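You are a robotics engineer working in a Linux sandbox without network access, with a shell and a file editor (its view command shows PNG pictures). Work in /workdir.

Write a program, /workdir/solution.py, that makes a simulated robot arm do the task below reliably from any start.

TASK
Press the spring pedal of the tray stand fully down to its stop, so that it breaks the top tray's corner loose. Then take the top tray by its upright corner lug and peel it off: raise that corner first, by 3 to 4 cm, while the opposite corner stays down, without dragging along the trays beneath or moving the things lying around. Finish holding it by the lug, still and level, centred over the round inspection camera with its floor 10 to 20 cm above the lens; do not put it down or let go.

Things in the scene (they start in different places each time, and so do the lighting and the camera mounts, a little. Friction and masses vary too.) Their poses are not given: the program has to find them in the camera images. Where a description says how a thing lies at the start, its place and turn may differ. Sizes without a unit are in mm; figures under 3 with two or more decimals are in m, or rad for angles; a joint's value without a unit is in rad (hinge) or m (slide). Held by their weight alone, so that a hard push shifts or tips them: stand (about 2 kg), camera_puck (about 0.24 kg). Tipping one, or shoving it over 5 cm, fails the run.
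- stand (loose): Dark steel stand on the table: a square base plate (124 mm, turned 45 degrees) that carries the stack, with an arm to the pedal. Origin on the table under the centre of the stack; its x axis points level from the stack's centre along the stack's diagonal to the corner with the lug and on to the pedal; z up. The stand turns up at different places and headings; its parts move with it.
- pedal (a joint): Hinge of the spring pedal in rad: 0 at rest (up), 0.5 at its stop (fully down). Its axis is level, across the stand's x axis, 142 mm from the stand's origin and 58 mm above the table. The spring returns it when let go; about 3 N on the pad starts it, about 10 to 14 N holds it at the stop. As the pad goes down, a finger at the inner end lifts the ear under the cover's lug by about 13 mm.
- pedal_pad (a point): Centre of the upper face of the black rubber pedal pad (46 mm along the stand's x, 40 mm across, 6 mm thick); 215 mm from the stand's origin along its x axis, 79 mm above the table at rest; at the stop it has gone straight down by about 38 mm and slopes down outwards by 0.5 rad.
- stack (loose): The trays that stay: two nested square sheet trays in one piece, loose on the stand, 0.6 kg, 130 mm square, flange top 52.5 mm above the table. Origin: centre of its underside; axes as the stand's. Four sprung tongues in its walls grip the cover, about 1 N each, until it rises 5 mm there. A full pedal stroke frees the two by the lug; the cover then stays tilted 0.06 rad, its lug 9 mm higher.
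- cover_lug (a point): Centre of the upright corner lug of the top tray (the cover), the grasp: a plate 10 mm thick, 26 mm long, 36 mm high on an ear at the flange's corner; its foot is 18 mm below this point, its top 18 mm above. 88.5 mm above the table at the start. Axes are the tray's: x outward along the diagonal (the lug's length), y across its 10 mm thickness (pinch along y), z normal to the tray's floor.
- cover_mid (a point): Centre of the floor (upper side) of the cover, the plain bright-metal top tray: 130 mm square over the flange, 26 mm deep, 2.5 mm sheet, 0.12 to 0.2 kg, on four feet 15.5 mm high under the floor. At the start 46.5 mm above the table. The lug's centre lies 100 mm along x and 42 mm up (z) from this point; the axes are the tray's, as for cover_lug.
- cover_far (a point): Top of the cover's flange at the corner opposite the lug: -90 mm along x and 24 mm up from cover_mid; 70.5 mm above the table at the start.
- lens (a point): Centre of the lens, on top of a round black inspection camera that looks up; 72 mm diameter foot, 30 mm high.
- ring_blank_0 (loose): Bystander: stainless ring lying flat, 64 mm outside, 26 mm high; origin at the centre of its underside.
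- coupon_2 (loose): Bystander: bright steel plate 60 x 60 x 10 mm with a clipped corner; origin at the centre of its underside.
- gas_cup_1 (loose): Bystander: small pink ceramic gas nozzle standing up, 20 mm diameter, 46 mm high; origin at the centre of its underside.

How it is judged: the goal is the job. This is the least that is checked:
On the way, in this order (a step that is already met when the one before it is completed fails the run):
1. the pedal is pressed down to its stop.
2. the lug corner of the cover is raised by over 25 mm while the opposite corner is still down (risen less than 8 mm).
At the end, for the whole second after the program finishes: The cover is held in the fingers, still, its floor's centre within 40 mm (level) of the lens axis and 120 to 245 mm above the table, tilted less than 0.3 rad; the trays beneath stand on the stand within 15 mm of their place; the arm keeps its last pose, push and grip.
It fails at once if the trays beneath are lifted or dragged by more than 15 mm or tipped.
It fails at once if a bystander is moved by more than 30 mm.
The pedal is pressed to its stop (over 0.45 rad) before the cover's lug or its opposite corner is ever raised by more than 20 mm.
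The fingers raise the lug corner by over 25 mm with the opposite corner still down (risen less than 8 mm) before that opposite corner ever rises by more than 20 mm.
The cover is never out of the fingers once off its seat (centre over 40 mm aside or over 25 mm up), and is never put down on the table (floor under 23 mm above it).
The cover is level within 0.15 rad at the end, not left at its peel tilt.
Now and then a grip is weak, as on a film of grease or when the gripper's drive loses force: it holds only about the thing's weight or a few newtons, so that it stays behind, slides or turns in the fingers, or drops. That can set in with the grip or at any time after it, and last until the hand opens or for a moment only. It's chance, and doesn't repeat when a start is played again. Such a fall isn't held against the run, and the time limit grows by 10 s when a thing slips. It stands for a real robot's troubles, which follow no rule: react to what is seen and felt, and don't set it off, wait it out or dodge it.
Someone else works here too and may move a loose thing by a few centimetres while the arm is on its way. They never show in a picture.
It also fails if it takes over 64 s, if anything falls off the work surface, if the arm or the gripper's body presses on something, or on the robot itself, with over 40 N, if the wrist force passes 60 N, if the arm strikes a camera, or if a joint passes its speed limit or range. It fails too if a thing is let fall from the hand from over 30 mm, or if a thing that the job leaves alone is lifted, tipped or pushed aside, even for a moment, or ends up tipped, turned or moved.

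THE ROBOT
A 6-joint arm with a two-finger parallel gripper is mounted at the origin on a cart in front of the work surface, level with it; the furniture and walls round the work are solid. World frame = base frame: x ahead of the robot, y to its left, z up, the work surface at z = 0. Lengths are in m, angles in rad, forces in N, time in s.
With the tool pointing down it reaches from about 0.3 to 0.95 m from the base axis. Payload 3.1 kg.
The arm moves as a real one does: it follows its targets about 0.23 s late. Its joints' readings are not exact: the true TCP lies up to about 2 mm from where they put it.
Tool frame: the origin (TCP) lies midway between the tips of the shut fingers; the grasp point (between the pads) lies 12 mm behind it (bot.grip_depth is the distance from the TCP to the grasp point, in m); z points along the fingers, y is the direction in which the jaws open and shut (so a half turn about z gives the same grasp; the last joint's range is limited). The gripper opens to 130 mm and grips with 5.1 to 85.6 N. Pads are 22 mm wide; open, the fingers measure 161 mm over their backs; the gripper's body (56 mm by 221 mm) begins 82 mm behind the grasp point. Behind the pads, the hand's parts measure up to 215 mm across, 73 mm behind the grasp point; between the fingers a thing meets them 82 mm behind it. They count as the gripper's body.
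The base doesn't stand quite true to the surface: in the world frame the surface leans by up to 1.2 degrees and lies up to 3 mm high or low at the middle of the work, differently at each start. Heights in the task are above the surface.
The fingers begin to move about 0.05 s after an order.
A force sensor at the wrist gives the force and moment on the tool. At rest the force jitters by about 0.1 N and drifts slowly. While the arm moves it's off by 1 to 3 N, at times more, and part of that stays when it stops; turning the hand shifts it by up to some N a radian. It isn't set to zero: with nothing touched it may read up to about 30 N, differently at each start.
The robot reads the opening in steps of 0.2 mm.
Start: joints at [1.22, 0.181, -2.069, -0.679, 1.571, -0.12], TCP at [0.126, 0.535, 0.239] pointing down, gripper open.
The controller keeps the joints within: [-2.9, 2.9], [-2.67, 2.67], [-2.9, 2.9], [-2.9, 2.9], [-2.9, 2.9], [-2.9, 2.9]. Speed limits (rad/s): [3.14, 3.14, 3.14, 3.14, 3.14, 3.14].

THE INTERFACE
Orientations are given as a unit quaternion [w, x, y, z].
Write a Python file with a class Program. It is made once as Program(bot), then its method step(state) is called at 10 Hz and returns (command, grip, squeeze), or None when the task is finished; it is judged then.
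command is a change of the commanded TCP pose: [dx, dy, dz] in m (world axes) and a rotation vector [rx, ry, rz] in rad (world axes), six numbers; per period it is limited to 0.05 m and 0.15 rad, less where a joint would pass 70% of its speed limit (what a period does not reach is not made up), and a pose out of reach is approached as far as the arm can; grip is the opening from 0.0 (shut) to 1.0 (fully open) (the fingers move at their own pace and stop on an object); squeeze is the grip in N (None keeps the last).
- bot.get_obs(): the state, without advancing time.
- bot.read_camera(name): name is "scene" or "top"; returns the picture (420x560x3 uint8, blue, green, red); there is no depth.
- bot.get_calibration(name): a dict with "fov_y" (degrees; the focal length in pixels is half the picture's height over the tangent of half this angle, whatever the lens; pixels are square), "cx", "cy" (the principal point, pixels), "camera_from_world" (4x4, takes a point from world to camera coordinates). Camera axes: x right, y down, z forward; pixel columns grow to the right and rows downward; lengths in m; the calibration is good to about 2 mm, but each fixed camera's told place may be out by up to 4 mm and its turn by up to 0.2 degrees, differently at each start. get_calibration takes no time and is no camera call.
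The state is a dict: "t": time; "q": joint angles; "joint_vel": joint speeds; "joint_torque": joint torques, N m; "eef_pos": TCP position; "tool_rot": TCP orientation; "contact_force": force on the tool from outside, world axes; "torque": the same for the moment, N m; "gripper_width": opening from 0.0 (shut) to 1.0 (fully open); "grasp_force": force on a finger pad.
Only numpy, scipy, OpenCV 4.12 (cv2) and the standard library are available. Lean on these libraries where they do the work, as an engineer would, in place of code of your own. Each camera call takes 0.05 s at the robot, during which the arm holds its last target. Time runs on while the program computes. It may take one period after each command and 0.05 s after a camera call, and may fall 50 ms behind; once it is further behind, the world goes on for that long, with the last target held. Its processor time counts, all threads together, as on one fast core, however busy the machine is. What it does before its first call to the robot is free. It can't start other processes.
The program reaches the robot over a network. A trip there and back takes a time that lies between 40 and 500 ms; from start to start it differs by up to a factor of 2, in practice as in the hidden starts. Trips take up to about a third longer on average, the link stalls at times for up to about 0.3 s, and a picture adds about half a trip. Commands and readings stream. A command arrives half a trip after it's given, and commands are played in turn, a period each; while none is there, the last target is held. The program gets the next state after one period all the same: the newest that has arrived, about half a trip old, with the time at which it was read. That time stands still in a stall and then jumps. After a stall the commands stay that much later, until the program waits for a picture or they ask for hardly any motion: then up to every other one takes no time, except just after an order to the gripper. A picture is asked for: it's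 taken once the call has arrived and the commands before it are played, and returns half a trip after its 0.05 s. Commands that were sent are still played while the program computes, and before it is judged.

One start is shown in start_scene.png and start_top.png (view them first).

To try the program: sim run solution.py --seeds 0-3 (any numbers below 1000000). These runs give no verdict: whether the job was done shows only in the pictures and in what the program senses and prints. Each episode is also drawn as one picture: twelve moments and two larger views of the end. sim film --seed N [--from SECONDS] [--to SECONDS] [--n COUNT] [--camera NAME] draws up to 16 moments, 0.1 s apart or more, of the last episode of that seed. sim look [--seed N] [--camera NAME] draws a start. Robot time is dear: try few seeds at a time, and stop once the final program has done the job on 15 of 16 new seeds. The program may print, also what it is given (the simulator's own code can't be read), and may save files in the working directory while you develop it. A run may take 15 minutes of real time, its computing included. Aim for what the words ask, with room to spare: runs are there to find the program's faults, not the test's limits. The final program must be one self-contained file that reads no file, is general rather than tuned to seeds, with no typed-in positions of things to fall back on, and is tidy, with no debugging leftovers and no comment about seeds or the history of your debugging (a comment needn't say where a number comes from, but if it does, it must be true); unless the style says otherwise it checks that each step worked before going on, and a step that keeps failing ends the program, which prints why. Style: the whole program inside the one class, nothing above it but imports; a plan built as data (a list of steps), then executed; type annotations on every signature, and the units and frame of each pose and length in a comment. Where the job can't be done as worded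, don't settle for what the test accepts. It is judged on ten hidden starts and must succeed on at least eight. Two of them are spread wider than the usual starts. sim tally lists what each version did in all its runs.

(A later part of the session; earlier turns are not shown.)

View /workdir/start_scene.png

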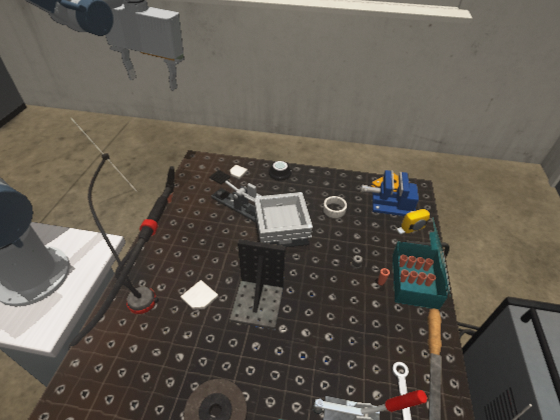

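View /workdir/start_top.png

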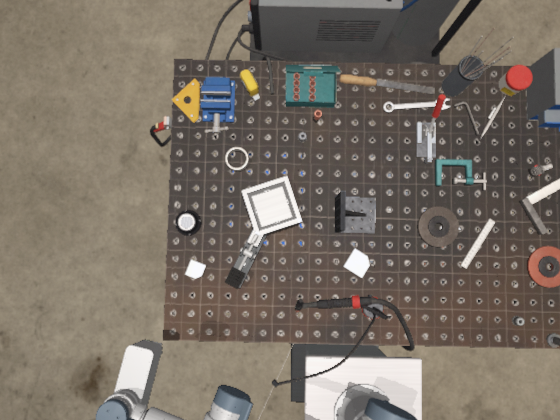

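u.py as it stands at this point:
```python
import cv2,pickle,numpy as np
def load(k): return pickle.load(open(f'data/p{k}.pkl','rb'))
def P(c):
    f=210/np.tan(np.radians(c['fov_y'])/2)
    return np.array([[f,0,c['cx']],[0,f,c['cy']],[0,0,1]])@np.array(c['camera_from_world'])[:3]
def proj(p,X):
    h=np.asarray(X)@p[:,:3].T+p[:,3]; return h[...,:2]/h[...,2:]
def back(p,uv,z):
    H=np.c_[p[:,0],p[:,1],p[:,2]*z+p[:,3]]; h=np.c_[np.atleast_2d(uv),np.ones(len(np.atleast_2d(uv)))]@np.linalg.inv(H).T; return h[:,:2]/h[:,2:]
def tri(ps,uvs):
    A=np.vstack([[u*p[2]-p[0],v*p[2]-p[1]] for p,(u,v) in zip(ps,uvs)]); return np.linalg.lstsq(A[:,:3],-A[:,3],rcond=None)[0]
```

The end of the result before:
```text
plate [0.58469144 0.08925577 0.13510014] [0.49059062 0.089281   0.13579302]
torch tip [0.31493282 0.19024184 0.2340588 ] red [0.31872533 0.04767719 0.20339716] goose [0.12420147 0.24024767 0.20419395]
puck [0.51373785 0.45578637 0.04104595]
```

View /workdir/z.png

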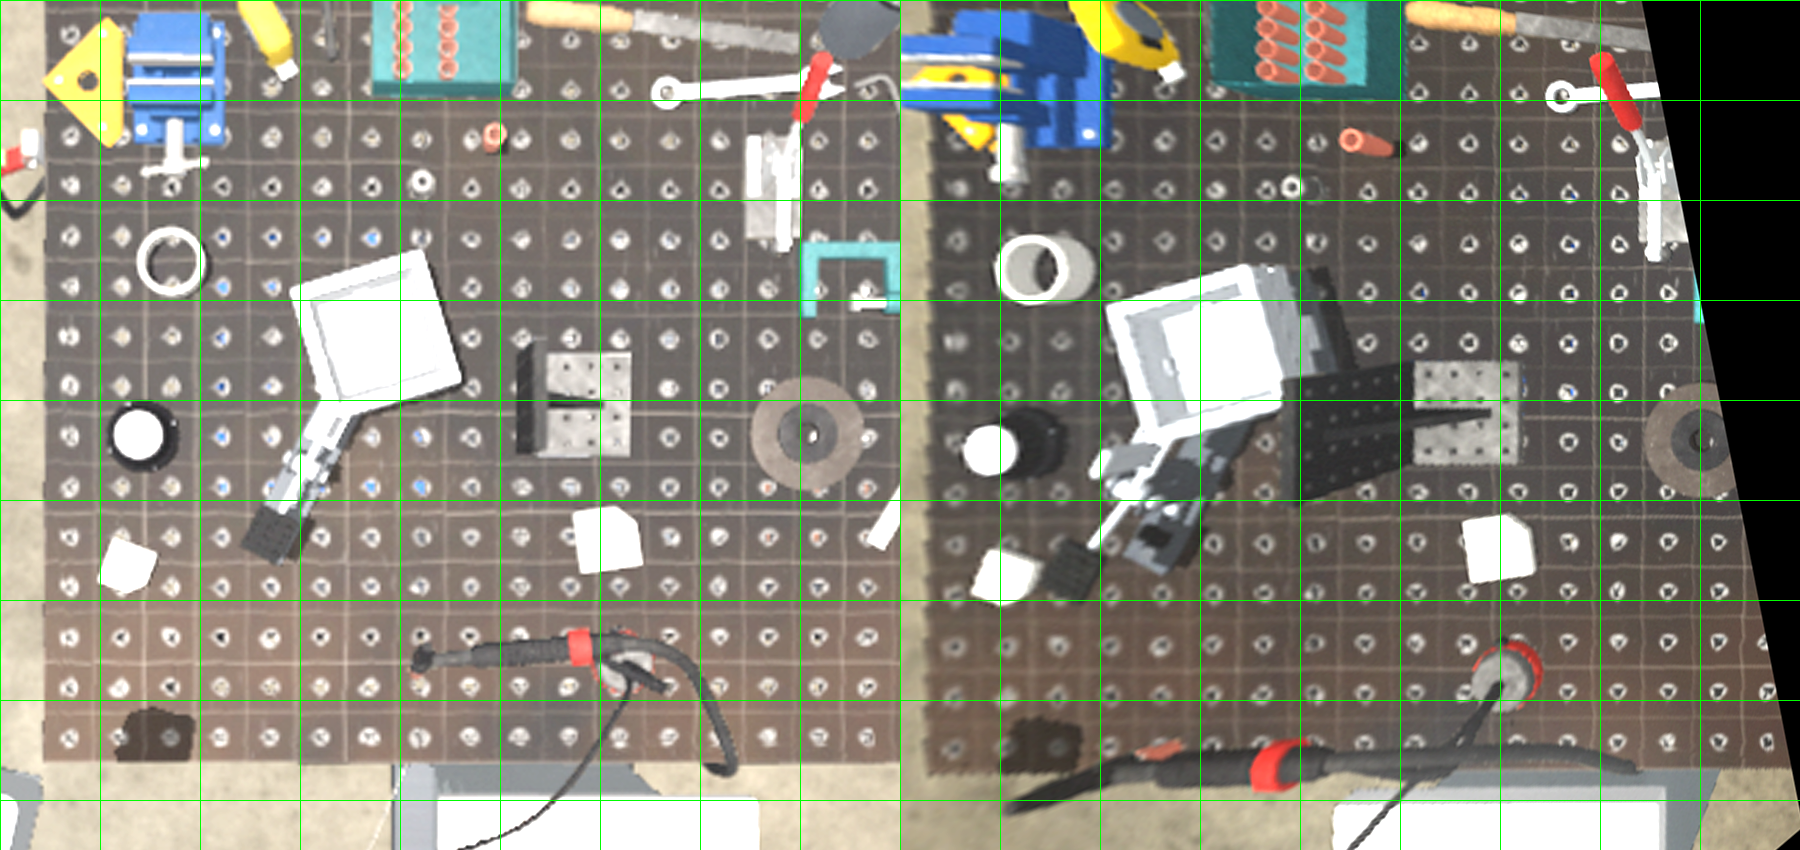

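```bash
cd /workdir; cat > a2.py <<'E'
from u import *
from scipy.optimize import least_squares
from scipy import ndimage as N
for k in (0,3,5):
  d=load(k)
  for n in ('top','scene'):
    p=P(d[n+'_cal']); X,Y=np.meshgrid(np.arange(0.2,.93,.001),np.arange(-.4,.56,.001),indexing='ij')
    uv=proj(p,np.dstack([X,Y,0*X])).astype(np.float32)
    g=cv2.remap(d[n],uv[...,0],uv[...,1],cv2.INTER_CUBIC).mean(2).astype(np.float32)
    r=cv2.GaussianBlur(g,(0,0),6)-cv2.GaussianBlur(g,(0,0),14)
    m=(r==N.maximum_filter(r,31))&(r>3)&(r<22)&(cv2.dilate(cv2.GaussianBlur(g,(0,0),10),np.ones((31,31)))<125)
    pts=np.c_[X[m],Y[m]]
    ph=np.angle(np.exp(2j*np.pi*pts/.05).sum(0))/2/np.pi*.05
    G=np.round((pts-ph)/.05)*.05+ph; ok=np.linalg.norm(G-pts,axis=1)<.013
    G=G[ok];q=proj(p,np.c_[pts[ok],0*G[:,0]]); c=d[n+'_cal'];f=210/np.tan(np.radians(c['fov_y'])/2);c0=np.array([c['cx'],c['cy']])
    def res(x,kk):
        h=np.c_[G,np.ones(len(G))]@np.r_[x[:8],1].reshape(3,3).T; u=(h[:,:2]/h[:,2:]-c0)/f
        return (u*(1+kk*x[8]*(u**2).sum(1,keepdims=True))*f+c0-q).ravel()
    H=p[:,[0,1,3]];H=H/H[2,2]
    for kk in(0,1):
        s=least_squares(res,np.r_[H.ravel()[:8],0],args=(kk,),loss='soft_l1',f_scale=.3,x_scale='jac'); print(k,n,len(G),kk,np.median(abs(s.fun)).round(3),s.x[8].round(4))
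E
python a2.py
```

```text
0 top 73 0 0.3 0.0
0 top 73 1 0.281 0.0654
0 scene 123 0 0.444 0.0
0 scene 123 1 0.419 0.0368
3 top 60 0 0.319 0.0
3 top 60 1 0.306 0.056
3 scene 113 0 0.389 0.0
3 scene 113 1 0.41 0.0314
5 top 74 0 0.436 0.0
5 top 74 1 0.361 0.0895
5 scene 91 0 0.483 0.0
5 scene 91 1 0.476 0.0203
```

```bash
cd /workdir; cat > a3.py <<'E'
from u import *
from scipy.optimize import least_squares
from scipy import ndimage as N
def rect(im,p,z,xs,ys,pose=(0,0,0)):
    X,Y=np.meshgrid(xs,ys); c,s=np.cos(pose[2]),np.sin(pose[2])
    uv=proj(p,np.dstack([pose[0]+c*X-s*Y,pose[1]+s*X+c*Y,z+0*X])).astype(np.float32)
    return cv2.remap(im,uv[...,0],uv[...,1],cv2.INTER_CUBIC)
acc=[];sc=[];pk=[]
for k in range(8):
    d=load(k);pt,ps=P(d['top_cal']),P(d['scene_cal']); g=d['top'].mean(2).astype(np.float32)
    xs=np.arange(.2,.9,.004);ys=np.arange(-.1,.6,.004); R=rect(g,pt,.0705,xs,ys)
    best=[]
    for a in np.radians(np.arange(0,360,6)):
        X,Y=np.meshgrid(np.arange(-33,34)*.004,np.arange(-33,34)*.004);x=np.cos(a)*X+np.sin(a)*Y;y=-np.sin(a)*X+np.cos(a)*Y
        T=((abs(x)+abs(y)<.092)|((x>0)&(x<.118)&(abs(y)<.016))).astype(np.float32)
        _,v,_,l=cv2.minMaxLoc(cv2.matchTemplate(R,T,cv2.TM_CCOEFF_NORMED));best.append((v,xs[l[0]+33],ys[l[1]+33],a))
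    b=max(best);x=np.array(b[1:])
    C=np.array([[.092,0],[0,.092],[-.092,0],[0,-.092]])
    for it in range(4):
        pts=[];nn=[]
        for i in range(4):
            e=C[(i+1)%4]-C[i];n=np.array([e[1],-e[0]])/np.linalg.norm(e)
            for t in np.linspace(.22,.9,14) if i!=3 else np.linspace(.1,.78,14): pts.append(C[i]+t*e);nn.append(n)
        pts=np.array(pts);nn=np.array(nn);Rm=np.array([[np.cos(x[2]),-np.sin(x[2])],[np.sin(x[2]),np.cos(x[2])]])
        s=np.arange(-.007,.007,.00025);W=(pts[:,None]+s[None,:,None]*nn[:,None])@Rm.T+x[:2]
        uv=proj(pt,np.dstack([W,np.full(W.shape[:2],.0705)]));pr=N.map_coordinates(g,[uv[...,1],uv[...,0]],order=3)
        o=s[np.argmin(np.gradient(N.gaussian_filter1d(pr,4,axis=1),axis=1),1)]
        A=np.c_[nn,nn[:,1]*pts[:,0]-nn[:,0]*pts[:,1],np.ones(len(o))];dx=np.linalg.lstsq(A,o,rcond=None)[0];x[:2]+=Rm@dx[:2];x[2]+=dx[2]
    print(k,np.round(b,3),x.round(4),'grow',dx[3].round(4),np.std(A@dx-o).round(4))
    acc.append(rect(d['top'],pt,.0705,np.arange(-.11,.26,.00025),np.arange(.11,-.11,-.00025),x))
    u=proj(ps,[x[0],x[1],.07]).astype(int); sc.append(cv2.resize(d['scene'][u[1]-55:u[1]+35,u[0]-90:u[0]+50],None,fx=6,fy=6,interpolation=cv2.INTER_CUBIC))
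a=np.mean(acc,0).astype(np.uint8)
for i in range(0,a.shape[1],40): cv2.line(a,(i,430),(i,450),(0,0,255))
for i in range(0,a.shape[0],40): cv2.line(a,(870,i),(890,i),(0,0,255))
cv2.imwrite('z.png',a); cv2.imwrite('z2.png',np.vstack([np.hstack(sc[1:3]),np.hstack(sc[3:5]),np.hstack(sc[5:7])]))
E
python a3.py
```

View /workdir/z.png

View /workdir/z2.png

```text
0 [0.893 0.608 0.224 2.618] [0.6068 0.2257 2.6458] grow 0.0014 0.0004
1 [0.852 0.572 0.344 3.351] [0.5713 0.3426 3.3501] grow 0.001 0.0004
2 [0.872 0.596 0.216 2.723] [0.5963 0.2152 2.7081] grow 0.0013 0.0005
3 [0.87  0.556 0.26  3.037] [0.555  0.2604 3.0781] grow 0.0008 0.0003
4 [0.852 0.584 0.272 2.723] [0.5846 0.2731 2.6948] grow 0.0009 0.0004
5 [0.835 0.528 0.244 2.827] [0.5275 0.2465 2.8517] grow 0.0008 0.0003
6 [0.86  0.624 0.22  2.932] [0.623  0.2216 2.9223] grow 0.0012 0.0004
7 [0.875 0.54  0.264 2.827] [0.5411 0.2622 2.8081] grow 0.0009 0.0004
```

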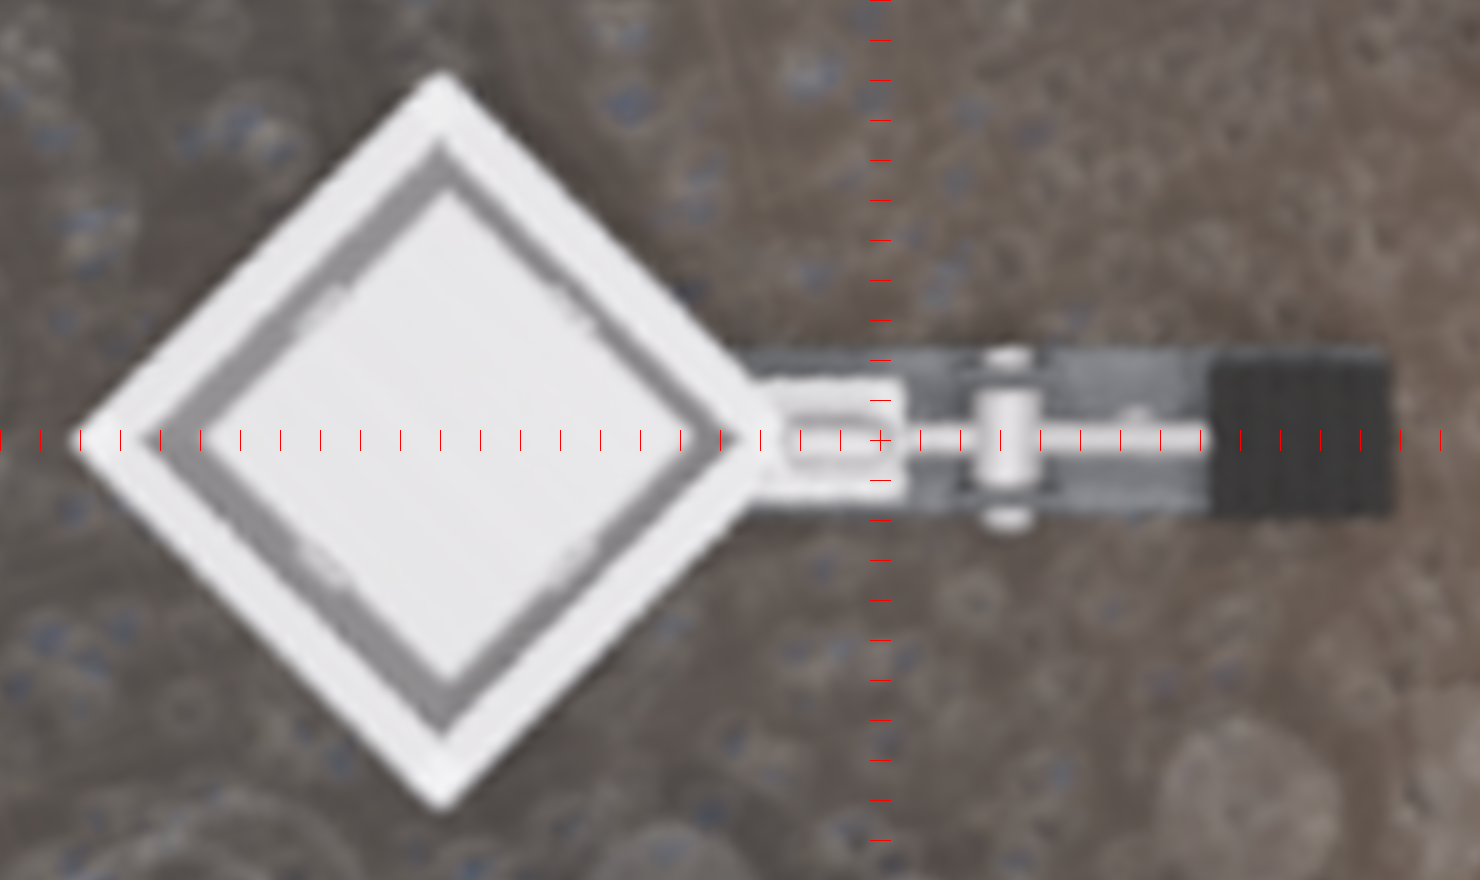

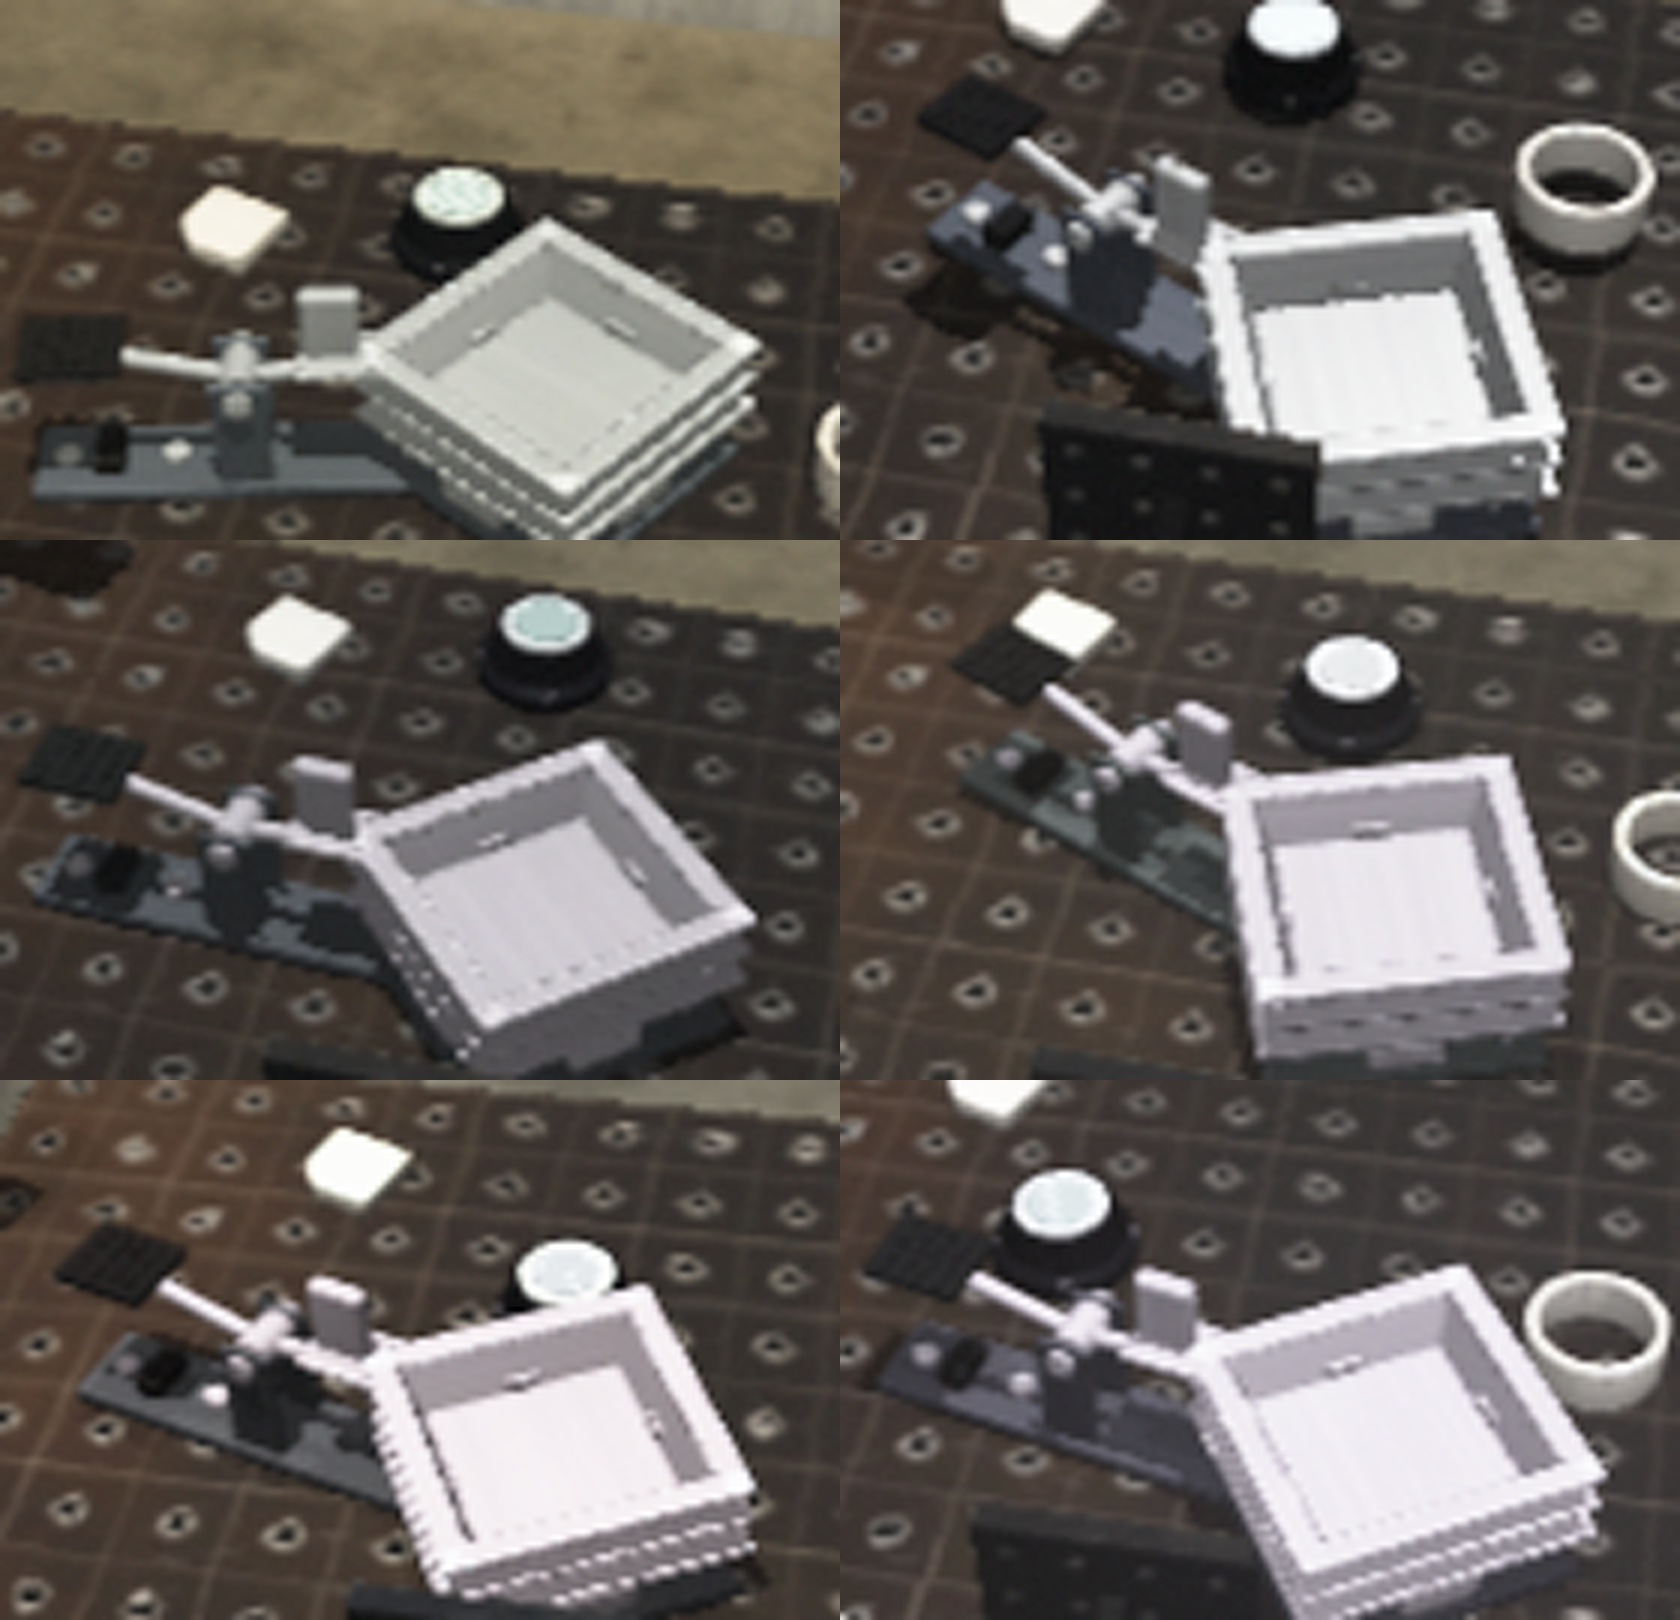

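```bash
cd /workdir; cat > head.txt <<'E'
from typing import Any, Callable, Generator, NamedTuple, Optional

import cv2
import numpy as np
from scipy.spatial.transform import Rotation


E
cat > vision.txt <<'E'
    # ------------------------------------------------------------------ geometry

    @staticmethod
    def pose(position: Any = (0.0, 0.0, 0.0), turn: Any = (0.0, 0.0, 0.0)) -> np.ndarray:
        """4x4 pose from a position (m) and a rotation vector (rad), both in the parent frame."""
        pose = np.eye(4)
        pose[:3, :3] = Rotation.from_rotvec(turn).as_matrix()
        pose[:3, 3] = position
        return pose

    @staticmethod
    def place(pose: np.ndarray, points: Any) -> np.ndarray:
        """Points (m) of a pose's own frame, in its parent frame."""
        return np.asarray(points) @ pose[:3, :3].T + pose[:3, 3]

    @staticmethod
    def turn_between(start: np.ndarray, end: np.ndarray) -> np.ndarray:
        """Rotation vector (rad, parent axes) that turns one pose into the other."""
        return Rotation.from_matrix(end[:3, :3] @ start[:3, :3].T).as_rotvec()

    @staticmethod
    def heading(pose: np.ndarray) -> float:
        """Direction (rad, world) of a pose's x axis, taken from its y axis, which pitch leaves alone."""
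        return float(np.arctan2(-pose[0, 1], pose[1, 1]))

    def pitched(self, pivot: Any, angle: float) -> np.ndarray:
        """Turn about y through a pivot (m, own frame); a positive angle (rad) raises the +x side."""
        return self.pose(pivot, (0.0, -angle, 0.0)) @ self.pose(-np.asarray(pivot))

    # ------------------------------------------------------------------ vision

    def edge_model(self) -> tuple[np.ndarray, np.ndarray, np.ndarray, np.ndarray]:
        """Points (m, cover frame) on the rims of the cover's bright upward faces.

        With each comes its edge's direction, the direction into the face, and whether it is inside the tray.
        """
        top = self.FLANGE_Z
        edges = []  # start, end, +1 if the face lies left of the edge, inside the tray, number of points
        ring = np.array([[1, 0], [0, 1], [-1, 0], [0, -1], [1, 0]])
        for half, z, side, inside in ((self.OUTER, top, 1, False), (self.RIM, top, -1, True), (self.FLOOR, 0, 1, True)):
            for i in range(4):
                a, b = np.r_[half * ring[i], z], np.r_[half * ring[i + 1], z]
                first = 0.2 if i == 0 and not inside else 0.05
                last = 0.8 if i == 3 and not inside else 0.95
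                edges.append((a + first * (b - a), a + last * (b - a), side, inside, 9 if inside else 14))
        for x0, x1, y, z in (self.EAR, self.LUG_TOP):
            corners = np.array([[x0, -y, z], [x1, -y, z], [x1, y, z], [x0, y, z]])
            edges += [(corners[i], corners[i + 1], 1, False, count) for i, count in enumerate((4, 2, 4))]
        rows = []
        for a, b, side, inside, count in edges:
            along = (b - a) / np.linalg.norm(b - a)
            inward = side * np.cross([0, 0, 1], along)
            rows += [(a + (k + 0.5) / count * (b - a), along, inward, inside) for k in range(count)]
        return tuple(np.array(column) for column in zip(*rows))

    def snap(self, name: str) -> View:
        """Take a picture."""
        grey = self.bot.read_camera(name).astype(np.float32).mean(axis=2)
        told = self.bot.get_calibration(name)
        focal = grey.shape[0] / 2 / np.tan(np.radians(told["fov_y"]) / 2)
        lens = np.array([[focal, 0, told["cx"]], [0, focal, told["cy"]], [0, 0, 1]])
        from_world = np.array(told["camera_from_world"])
        return self.View(name, grey, lens @ from_world[:3], np.linalg.inv(from_world)[:3, 3])

    def project(self, view: View, points: np.ndarray) -> np.ndarray:
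        """Pixels of points (m, world), allowing for the camera's estimated misplacement."""
        rays = (points + self.camera_shift[view.name]) @ view.matrix[:, :3].T + view.matrix[:, 3]
        return rays[..., :2] / rays[..., 2:]

    @staticmethod
    def sample(view: View, pixels: np.ndarray) -> np.ndarray:
        """Brightness at a two-dimensional array of pixel positions."""
        return cv2.remap(view.grey, pixels.astype(np.float32), None, cv2.INTER_LINEAR)

    def plan_view(self, view: View, centre: Any, reach: float, cell: float) -> tuple[np.ndarray, np.ndarray]:
        """The picture laid on a level square round a centre (m, world), and each cell's place (m, world)."""
        steps = np.arange(-reach, reach + cell / 2, cell)
        x, y = np.meshgrid(steps, steps)
        grid = np.dstack([x, y, np.zeros_like(x)]) + centre
        return self.sample(view, self.project(view, grid)), grid

    def outline(self, view: View, covers: np.ndarray) -> tuple[np.ndarray, np.ndarray, np.ndarray]:
        """For N cover poses (world): the edge points' pixels, their normals into the face, and which can be seen."""
        points, along, inward, inside = self.edges
        turn, origin = covers[:, :3, :3], covers[:, None, :3, 3]
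        pixels, ahead, within = (self.project(view, p @ turn.transpose(0, 2, 1) + origin)
                                 for p in (points, points + 1e-3 * along, points + 1e-3 * inward))
        normal = (ahead - pixels)[..., ::-1] * [1, -1]
        normal /= np.linalg.norm(normal, axis=2, keepdims=True)
        normal *= np.sign(np.sum(normal * (within - pixels), axis=2, keepdims=True))
        sight = (view.centre - origin) @ turn - points  # m, cover frame
        sight /= np.linalg.norm(sight, axis=2, keepdims=True)
        rise = np.maximum(sight[..., 2], 1e-3)
        at_rim = points[:, :2] + sight[..., :2] * ((self.FLANGE_Z - points[:, 2]) / rise)[..., None]
        to_centre = np.where(points[:, 2:] > 0, -inward, inward)
        wall_shows = np.sum(sight * to_centre, axis=2) + self.WALL_DRAFT * rise > 0.2
        open_sky = np.abs(at_rim).sum(axis=2) < self.RIM + 1e-4
        return pixels, normal, (rise > 0.15) & (~inside | (wall_shows & open_sky))

    def match(self, views: list[View], covers: np.ndarray, blur: float = 1.0) -> np.ndarray:
        """How well each of N cover poses (world) fits, up to 1: contrast across its edges, +-blur pixels."""
        scores = []
        for view in views:
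            pixels, normal, seen = self.outline(view, covers)
            step = self.sample(view, pixels + blur * normal) - self.sample(view, pixels - blur * normal)
            scores.append(np.sum(np.clip(step / self.CONTRAST, -1, 1) * seen, axis=1) / np.maximum(seen.sum(axis=1), 60))
        return np.mean(scores, axis=0)

    def edge_rows(self, view: View, cover: np.ndarray, reach: float) -> tuple[np.ndarray, np.ndarray, np.ndarray]:
        """Find the edges within reach (pixels) of a cover pose (world).

        Returns their offsets (pixels), weights, and slopes per shift (m) and turn (rad) of the cover in world axes.
        """
        pixels, normal, seen = (a[0] for a in self.outline(view, cover[None]))
        offsets = np.arange(-reach - 0.25, reach + 0.3, 0.25)
        line = pixels[:, None] + offsets[:, None] * normal[:, None]
        step = self.sample(view, line + 0.7 * normal[:, None]) - self.sample(view, line - 0.7 * normal[:, None])
        step = cv2.GaussianBlur(step, (5, 1), 0)
        peaks = (step[:, 1:-1] >= step[:, :-2]) & (step[:, 1:-1] > step[:, 2:])
        strength = np.clip(step[:, 1:-1] / self.CONTRAST, 0, 1) * peaks
        best = np.argmax(strength * np.exp(-0.5 * (offsets[1:-1] / reach) ** 2), axis=1)
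        weight = strength[np.arange(len(best)), best] ** 2 * seen
        world = self.place(cover, self.edges[0])
        slope = np.stack([np.sum((self.project(view, world + 1e-4 * axis) - pixels) * normal, axis=1) / 1e-4
                          for axis in np.eye(3)], axis=1)
        return offsets[1:-1][best], weight, np.c_[slope, np.cross(world - cover[:3, 3], slope)]

    def refine(self, views: list[View], guess: np.ndarray, doubt: Any, calibrate: bool = False) -> np.ndarray:
        """Cover pose (world) that fits the edges, from a guess with its doubt (3 x m, 3 x rad, world axes).

        With calibrate, each camera's misplacement is estimated along with the pose.
        """
        cover = guess.copy()
        stiffness = 1 / np.r_[doubt, np.full(3 * len(views), self.CAMERA_DOUBT if calibrate else 1e-6)]
        for reach in (4.0, 3.0, 2.0, 1.5, 1.5, 1.0):
            shifts = [self.camera_shift[view.name] * calibrate for view in views]
            away = np.concatenate([cover[:3, 3] - guess[:3, 3], self.turn_between(guess, cover), *shifts])
            rows, targets = [np.diag(stiffness)], [-stiffness * away]
            for k, view in enumerate(views):
                offset, weight, slope = self.edge_rows(view, cover, reach)
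                weight = np.sqrt(weight / (1 + (2 * offset / reach) ** 2)) / self.EDGE_DOUBT
                row = np.zeros((len(offset), len(stiffness)))
                row[:, :6], row[:, 6 + 3 * k:9 + 3 * k] = slope, slope[:, :3]
                rows.append(row * weight[:, None])
                targets.append(offset * weight)
            change = np.linalg.lstsq(np.vstack(rows), np.concatenate(targets), rcond=None)[0]
            cover[:3, :3] = Rotation.from_rotvec(change[3:6]).as_matrix() @ cover[:3, :3]
            cover[:3, 3] += change[:3]
            for k, view in enumerate(views):
                self.camera_shift[view.name] += change[6 + 3 * k:9 + 3 * k] * calibrate
        return cover

    def spot_cover(self, top: View, height: float) -> list[np.ndarray]:
        """Rough level poses (world) of the cover with its floor at a height (m, world), likeliest first."""
        cell, half = 0.005, 26  # m, cells
        image, grid = self.plan_view(top, (*self.WORK_CENTRE, height + self.FLANGE_Z), self.WORK_REACH, cell)
        u, v = np.meshgrid(*[np.arange(-half, half + 1) * cell] * 2)
        found = []
        for angle in np.radians(np.arange(0, 360, 7.5)):
            x, y = np.cos(angle) * u + np.sin(angle) * v, np.cos(angle) * v - np.sin(angle) * u
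            shape = (np.abs(x) + np.abs(y) < self.OUTER) | ((x > 0) & (x < self.EAR[1]) & (np.abs(y) < self.EAR[2]))
            _, score, _, (i, j) = cv2.minMaxLoc(cv2.matchTemplate(image, shape.astype(np.float32), cv2.TM_CCOEFF_NORMED))
            found.append((score, self.pose(grid[j + half, i + half] - [0, 0, self.FLANGE_Z], (0, 0, angle))))
        return [cover for _, cover in sorted(found, key=lambda item: -item[0])]

    def spot_lens(self, view: View, centre: Any, reach: float) -> tuple[np.ndarray, float]:
        """The lens (m, world) within reach (m) of a centre (m, world), and its score: a bright disc on a black foot."""
        cell, half = 0.002, 20  # m, cells
        image, grid = self.plan_view(view, centre, reach + half * cell, cell)
        radius = np.hypot(*np.meshgrid(*[np.arange(-half, half + 1) * cell] * 2))
        shape = np.where(radius < self.LENS_RADIUS, 1.0, np.where(radius < self.PUCK_RADIUS, -0.6, 0.0))
        scores = cv2.matchTemplate(np.log(image + 10), shape.astype(np.float32), cv2.TM_CCOEFF_NORMED)
        _, score, _, (i, j) = cv2.minMaxLoc(scores)
        return grid[j + half, i + half], score
E
cat > consts0.txt <<'E'
class Program:
    class View(NamedTuple):
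        name: str
        grey: np.ndarray
        matrix: np.ndarray
        centre: np.ndarray
    FLANGE_Z=.024; OUTER,RIM,FLOOR=.0928,.0745,.0608; EAR=(.080,.116,.015,.024); LUG_TOP=(.087,.113,.0055,.060)
    WALL_DRAFT=.4; CONTRAST=35.; CAMERA_DOUBT=.0035; EDGE_DOUBT=.6; WORK_CENTRE=(.55,.15); WORK_REACH=.5
    LENS_RADIUS=.022; PUCK_RADIUS=.036
    def __init__(s,bot):
        s.bot=bot; s.edges=s.edge_model(); s.camera_shift={'top':np.zeros(3),'scene':np.zeros(3)}
E
cat head.txt consts0.txt vision.txt > vis0.py
cat >> u.py <<'E'
class Bot:
    grip_depth=.0115
    def __init__(s,d): s.d=d
    def read_camera(s,n): return s.d[n]
    def get_calibration(s,n): return s.d[n+'_cal']
def draw(p,v,c,im=None,r=50,z=5,lens=None):
    px,n,seen=p.outline(v,c[None]); u=p.project(v,c[:3,3]).astype(int)
    im=np.dstack([v.grey]*3).astype(np.uint8) if im is None else im
    im=cv2.copyMakeBorder(im,200,200,200,200,0)[u[1]-r+200:u[1]+r+200,u[0]-r+200:u[0]+r+200]; im=cv2.resize(im,None,fx=z,fy=z,interpolation=cv2.INTER_CUBIC)
    for q in px[0][seen[0]]: cv2.circle(im,tuple(((q-u+r+.5)*z-.5).round().astype(int).tolist()),1,(0,0,255),-1)
    return im
E
cat > a4.py <<'E'
from u import *
from vis0 import *
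import time
np.set_printoptions(precision=4,suppress=True,linewidth=200); cv2.setNumThreads(1)
o=[]
for k in range(8):
    d=load(k);p=Program(Bot(d));V=[p.snap('top'),p.snap('scene')];t=time.process_time()
    c=p.spot_cover(V[0],.0465)[0];t1=time.process_time()
    c=p.refine(V[:1],c,[1,1,1e-4,1e-3,1e-3,1]); c0=c.copy()
    c=p.refine(V,c,[1,1,.004,.012,.012,1],True);t2=time.process_time()
    c2=p.refine(V,c,[1,1,1,1,1,1])
    print(k,c[:3,3],(c-c0)[:3,3],p.heading(c)-p.heading(c0),c[:2,2],c2[:2,2],p.camera_shift,p.match(V[:1],c[None]),p.match(V[1:],c[None]),round(t1-t,2),round(t2-t1,2))
    l,s=p.spot_lens(V[0],(.55,.15,.03),.5);print('   lens',l,s,p.spot_lens(V[1],l,.1),time.process_time()-t2)
    o.append(np.vstack([draw(p,v,c,r=44) for v in V]))
cv2.imwrite('z.png',np.vstack([np.hstack(o[:4]),np.hstack(o[4:])]))
E
python a4.py
```

View /workdir/z.png

```text
0 [0.6044 0.225  0.054 ] [-0.0026 -0.0005  0.0075] 0.0024238552978133043 [-0.0044 -0.0094] [-0.0058 -0.0126] {'top': array([0.0013, 0.0009, 0.0046]), 'scene': array([-0.0013, -0.0009,  0.0012])} [0.932] [0.9696] 0.05 0.01
   lens [0.512 0.454 0.03 ] 0.8251938819885254 (array([0.508, 0.47 , 0.03 ]), 0.6839235424995422) 0.11530193900000008
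1 [0.5732 0.3413 0.0466] [ 0.0019 -0.0014  0.0001] 0.00046974121616072395 [ 0.011  -0.0113] [ 0.0145 -0.0125] {'top': array([-0.0024,  0.0015,  0.0034]), 'scene': array([ 0.0024, -0.0015, -0.0034])} [0.92] [0.9616] 0.03 0.01
   lens [0.5  0.49 0.03] 0.8408594727516174 (array([0.498, 0.492, 0.03 ]), 0.6812373399734497) 0.0962992840000001
2 [0.5939 0.2144 0.0493] [-0.0024 -0.0006  0.0028] 0.0009584833265647852 [-0.0091 -0.0064] [-0.015  -0.0104] {'top': array([0.0019, 0.0007, 0.0033]), 'scene': array([-0.0019, -0.0007, -0.0012])} [0.9335] [0.9464] 0.03 0.01
   lens [0.516 0.454 0.03 ] 0.7940699458122253 (array([0.514, 0.46 , 0.03 ]), 0.6601517796516418) 0.03745496100000012
3 [0.5558 0.2612 0.0468] [0.0007 0.0008 0.0003] 0.003318936736675049 [-0.0219 -0.0018] [-0.0258 -0.003 ] {'top': array([-0.0006, -0.0007,  0.0032]), 'scene': array([ 0.0006,  0.0007, -0.0029])} [0.8842] [0.9699] 0.03 0.01
   lens [0.512 0.478 0.03 ] 0.8124918937683105 (array([0.512, 0.48 , 0.03 ]), 0.6920813322067261) 0.03502323299999999
4 [0.585  0.2718 0.0502] [ 0.0003 -0.0013  0.0037] 0.0011803111697670232 [-0.0036  0.0004] [-0.0051  0.0004] {'top': array([-0.0006,  0.0012,  0.002 ]), 'scene': array([ 0.0006, -0.0012,  0.0009])} [0.9327] [0.9668] 0.03 0.01
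   lens [0.538 0.446 0.03 ] 0.8242344260215759 (array([0.536, 0.45 , 0.03 ]), 0.7172456383705139) 0.028213733000000074
5 [0.5287 0.2457 0.0476] [ 0.0011 -0.0007  0.0011] 0.0036305919122079366 [-0.0067 -0.0156] [-0.0121 -0.0235] {'top': array([-0.0012,  0.001 ,  0.0021]), 'scene': array([ 0.0012, -0.001 , -0.0012])} [0.9384] [0.9053] 0.03 0.01
   lens [0.51 0.38 0.03] 0.8402089476585388 (array([0.506, 0.386, 0.03 ]), 0.5419989824295044) 0.05055757899999991
6 [0.623  0.2233 0.0498] [-0.0004  0.0017  0.0033] 0.001996475123209329 [ 0.004  -0.0103] [ 0.0048 -0.0137] {'top': array([-0.0006, -0.0014,  0.0042]), 'scene': array([ 0.0006,  0.0014, -0.0017])} [0.9104] [0.9702] 0.03 0.01
   lens [0.446 0.36  0.03 ] 0.8565106987953186 (array([0.444, 0.368, 0.03 ]), 0.6905973553657532) 0.028347061999999923
7 [0.5396 0.2618 0.0492] [-0.0015 -0.0004  0.0027] 0.0016862511786590595 [-0.01   -0.0164] [-0.0137 -0.0221] {'top': array([0.0013, 0.0006, 0.0024]), 'scene': array([-0.0013, -0.0006, -0.0004])} [0.8979] [0.9706] 0.03 0.01
   lens [0.484 0.472 0.03 ] 0.8272056579589844 (array([0.484, 0.48 , 0.03 ]), 0.6722358465194702) 0.028009356999999735
```

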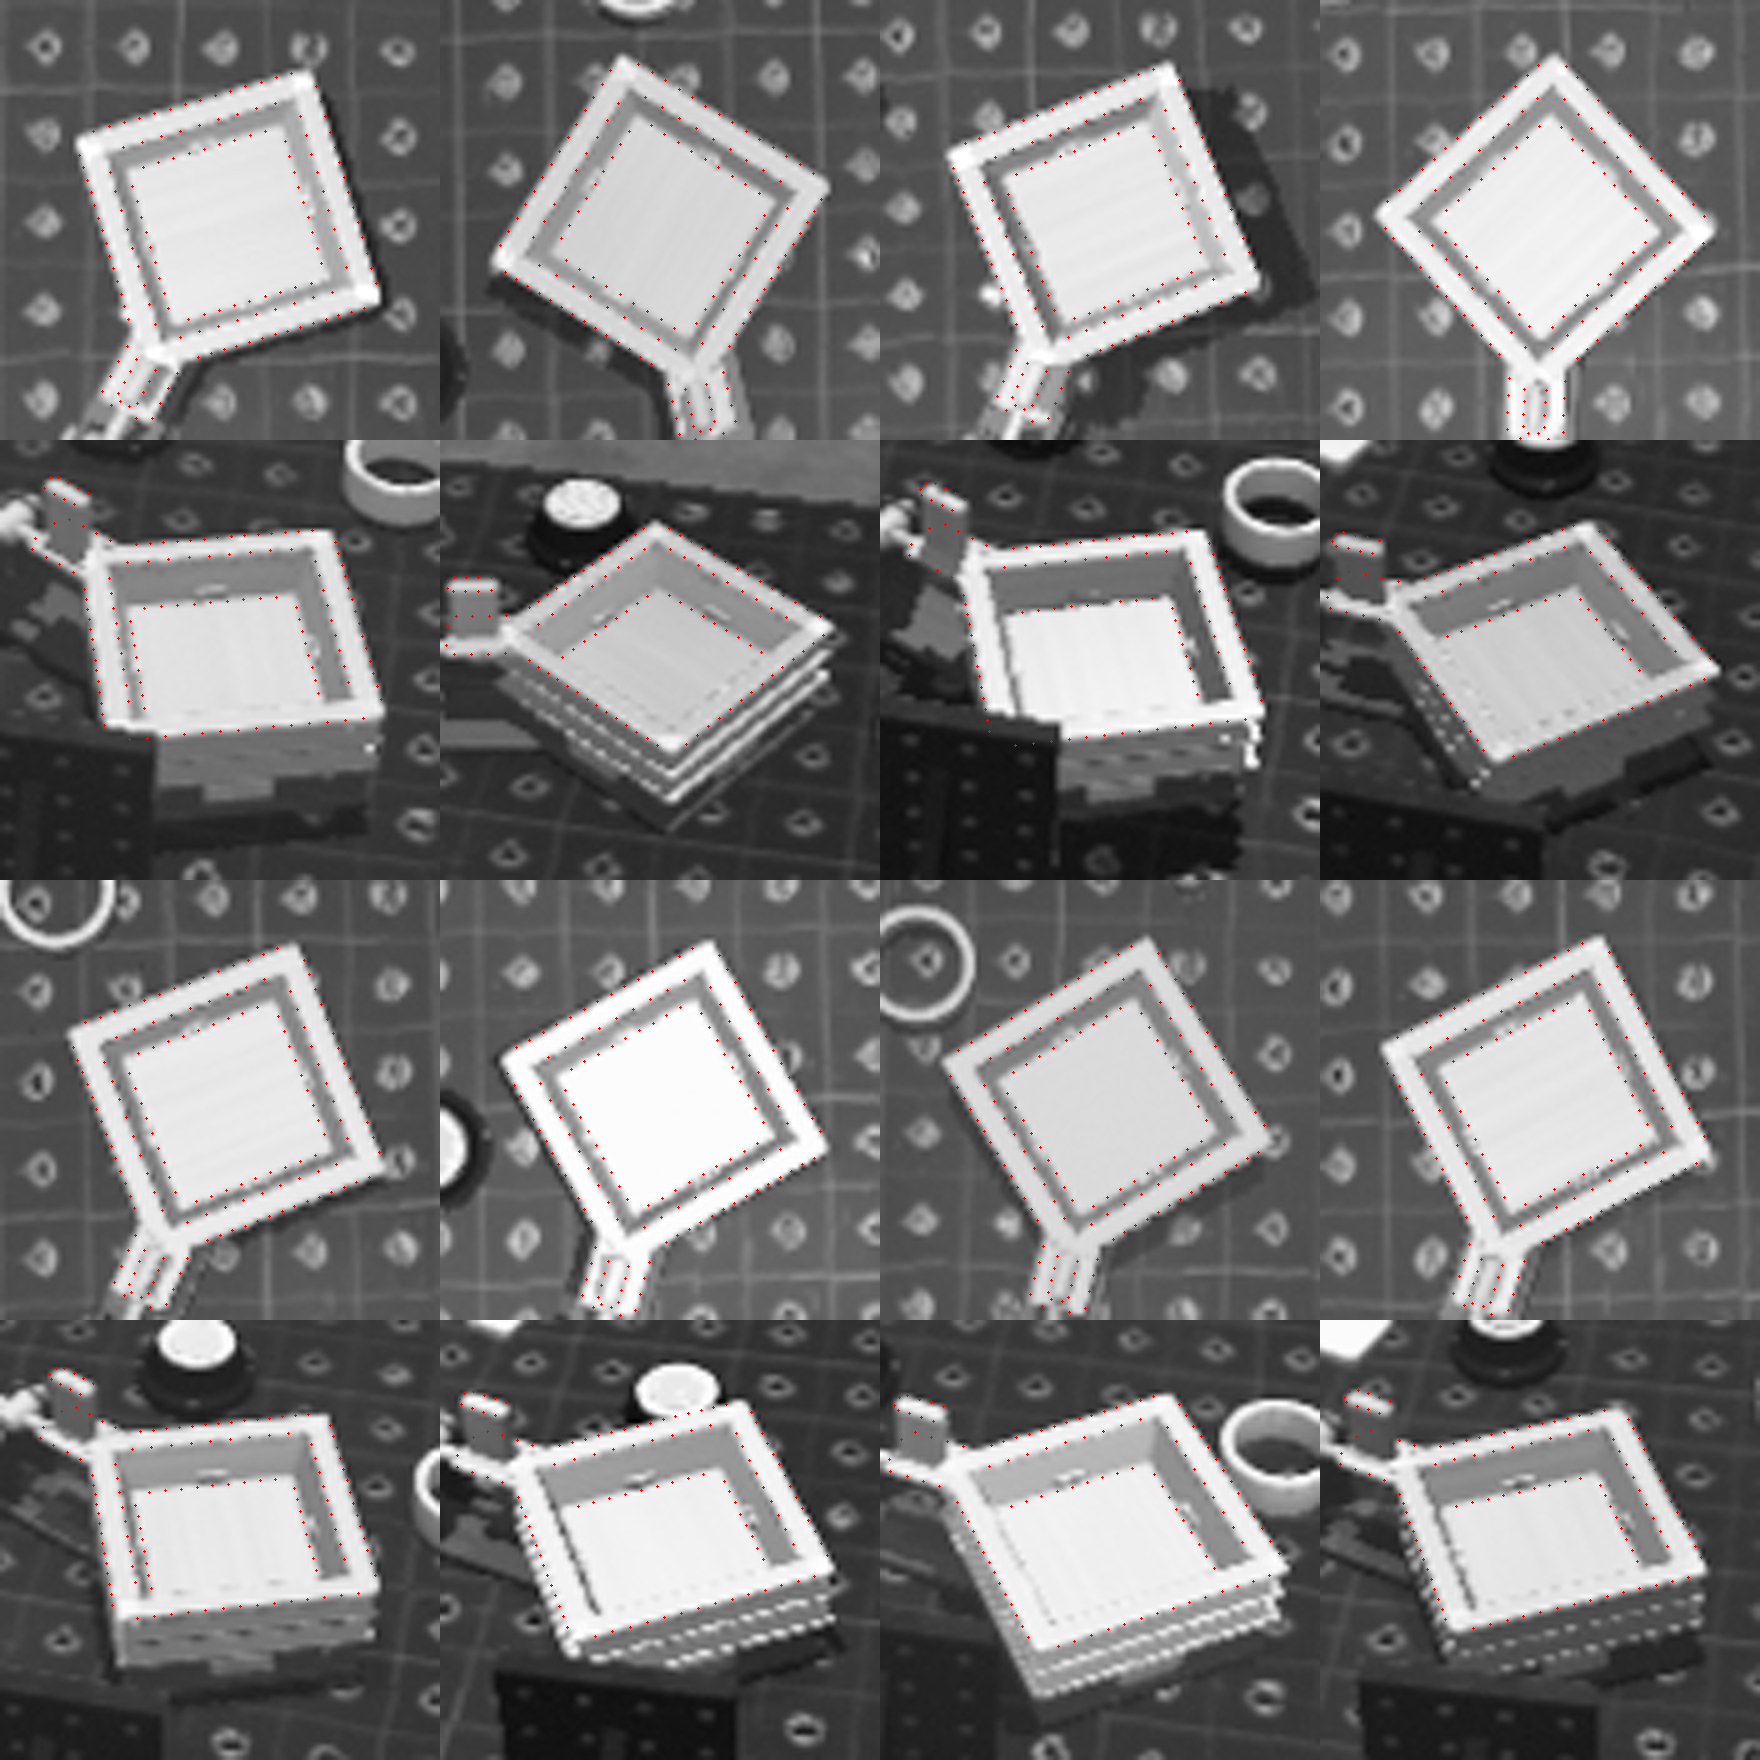

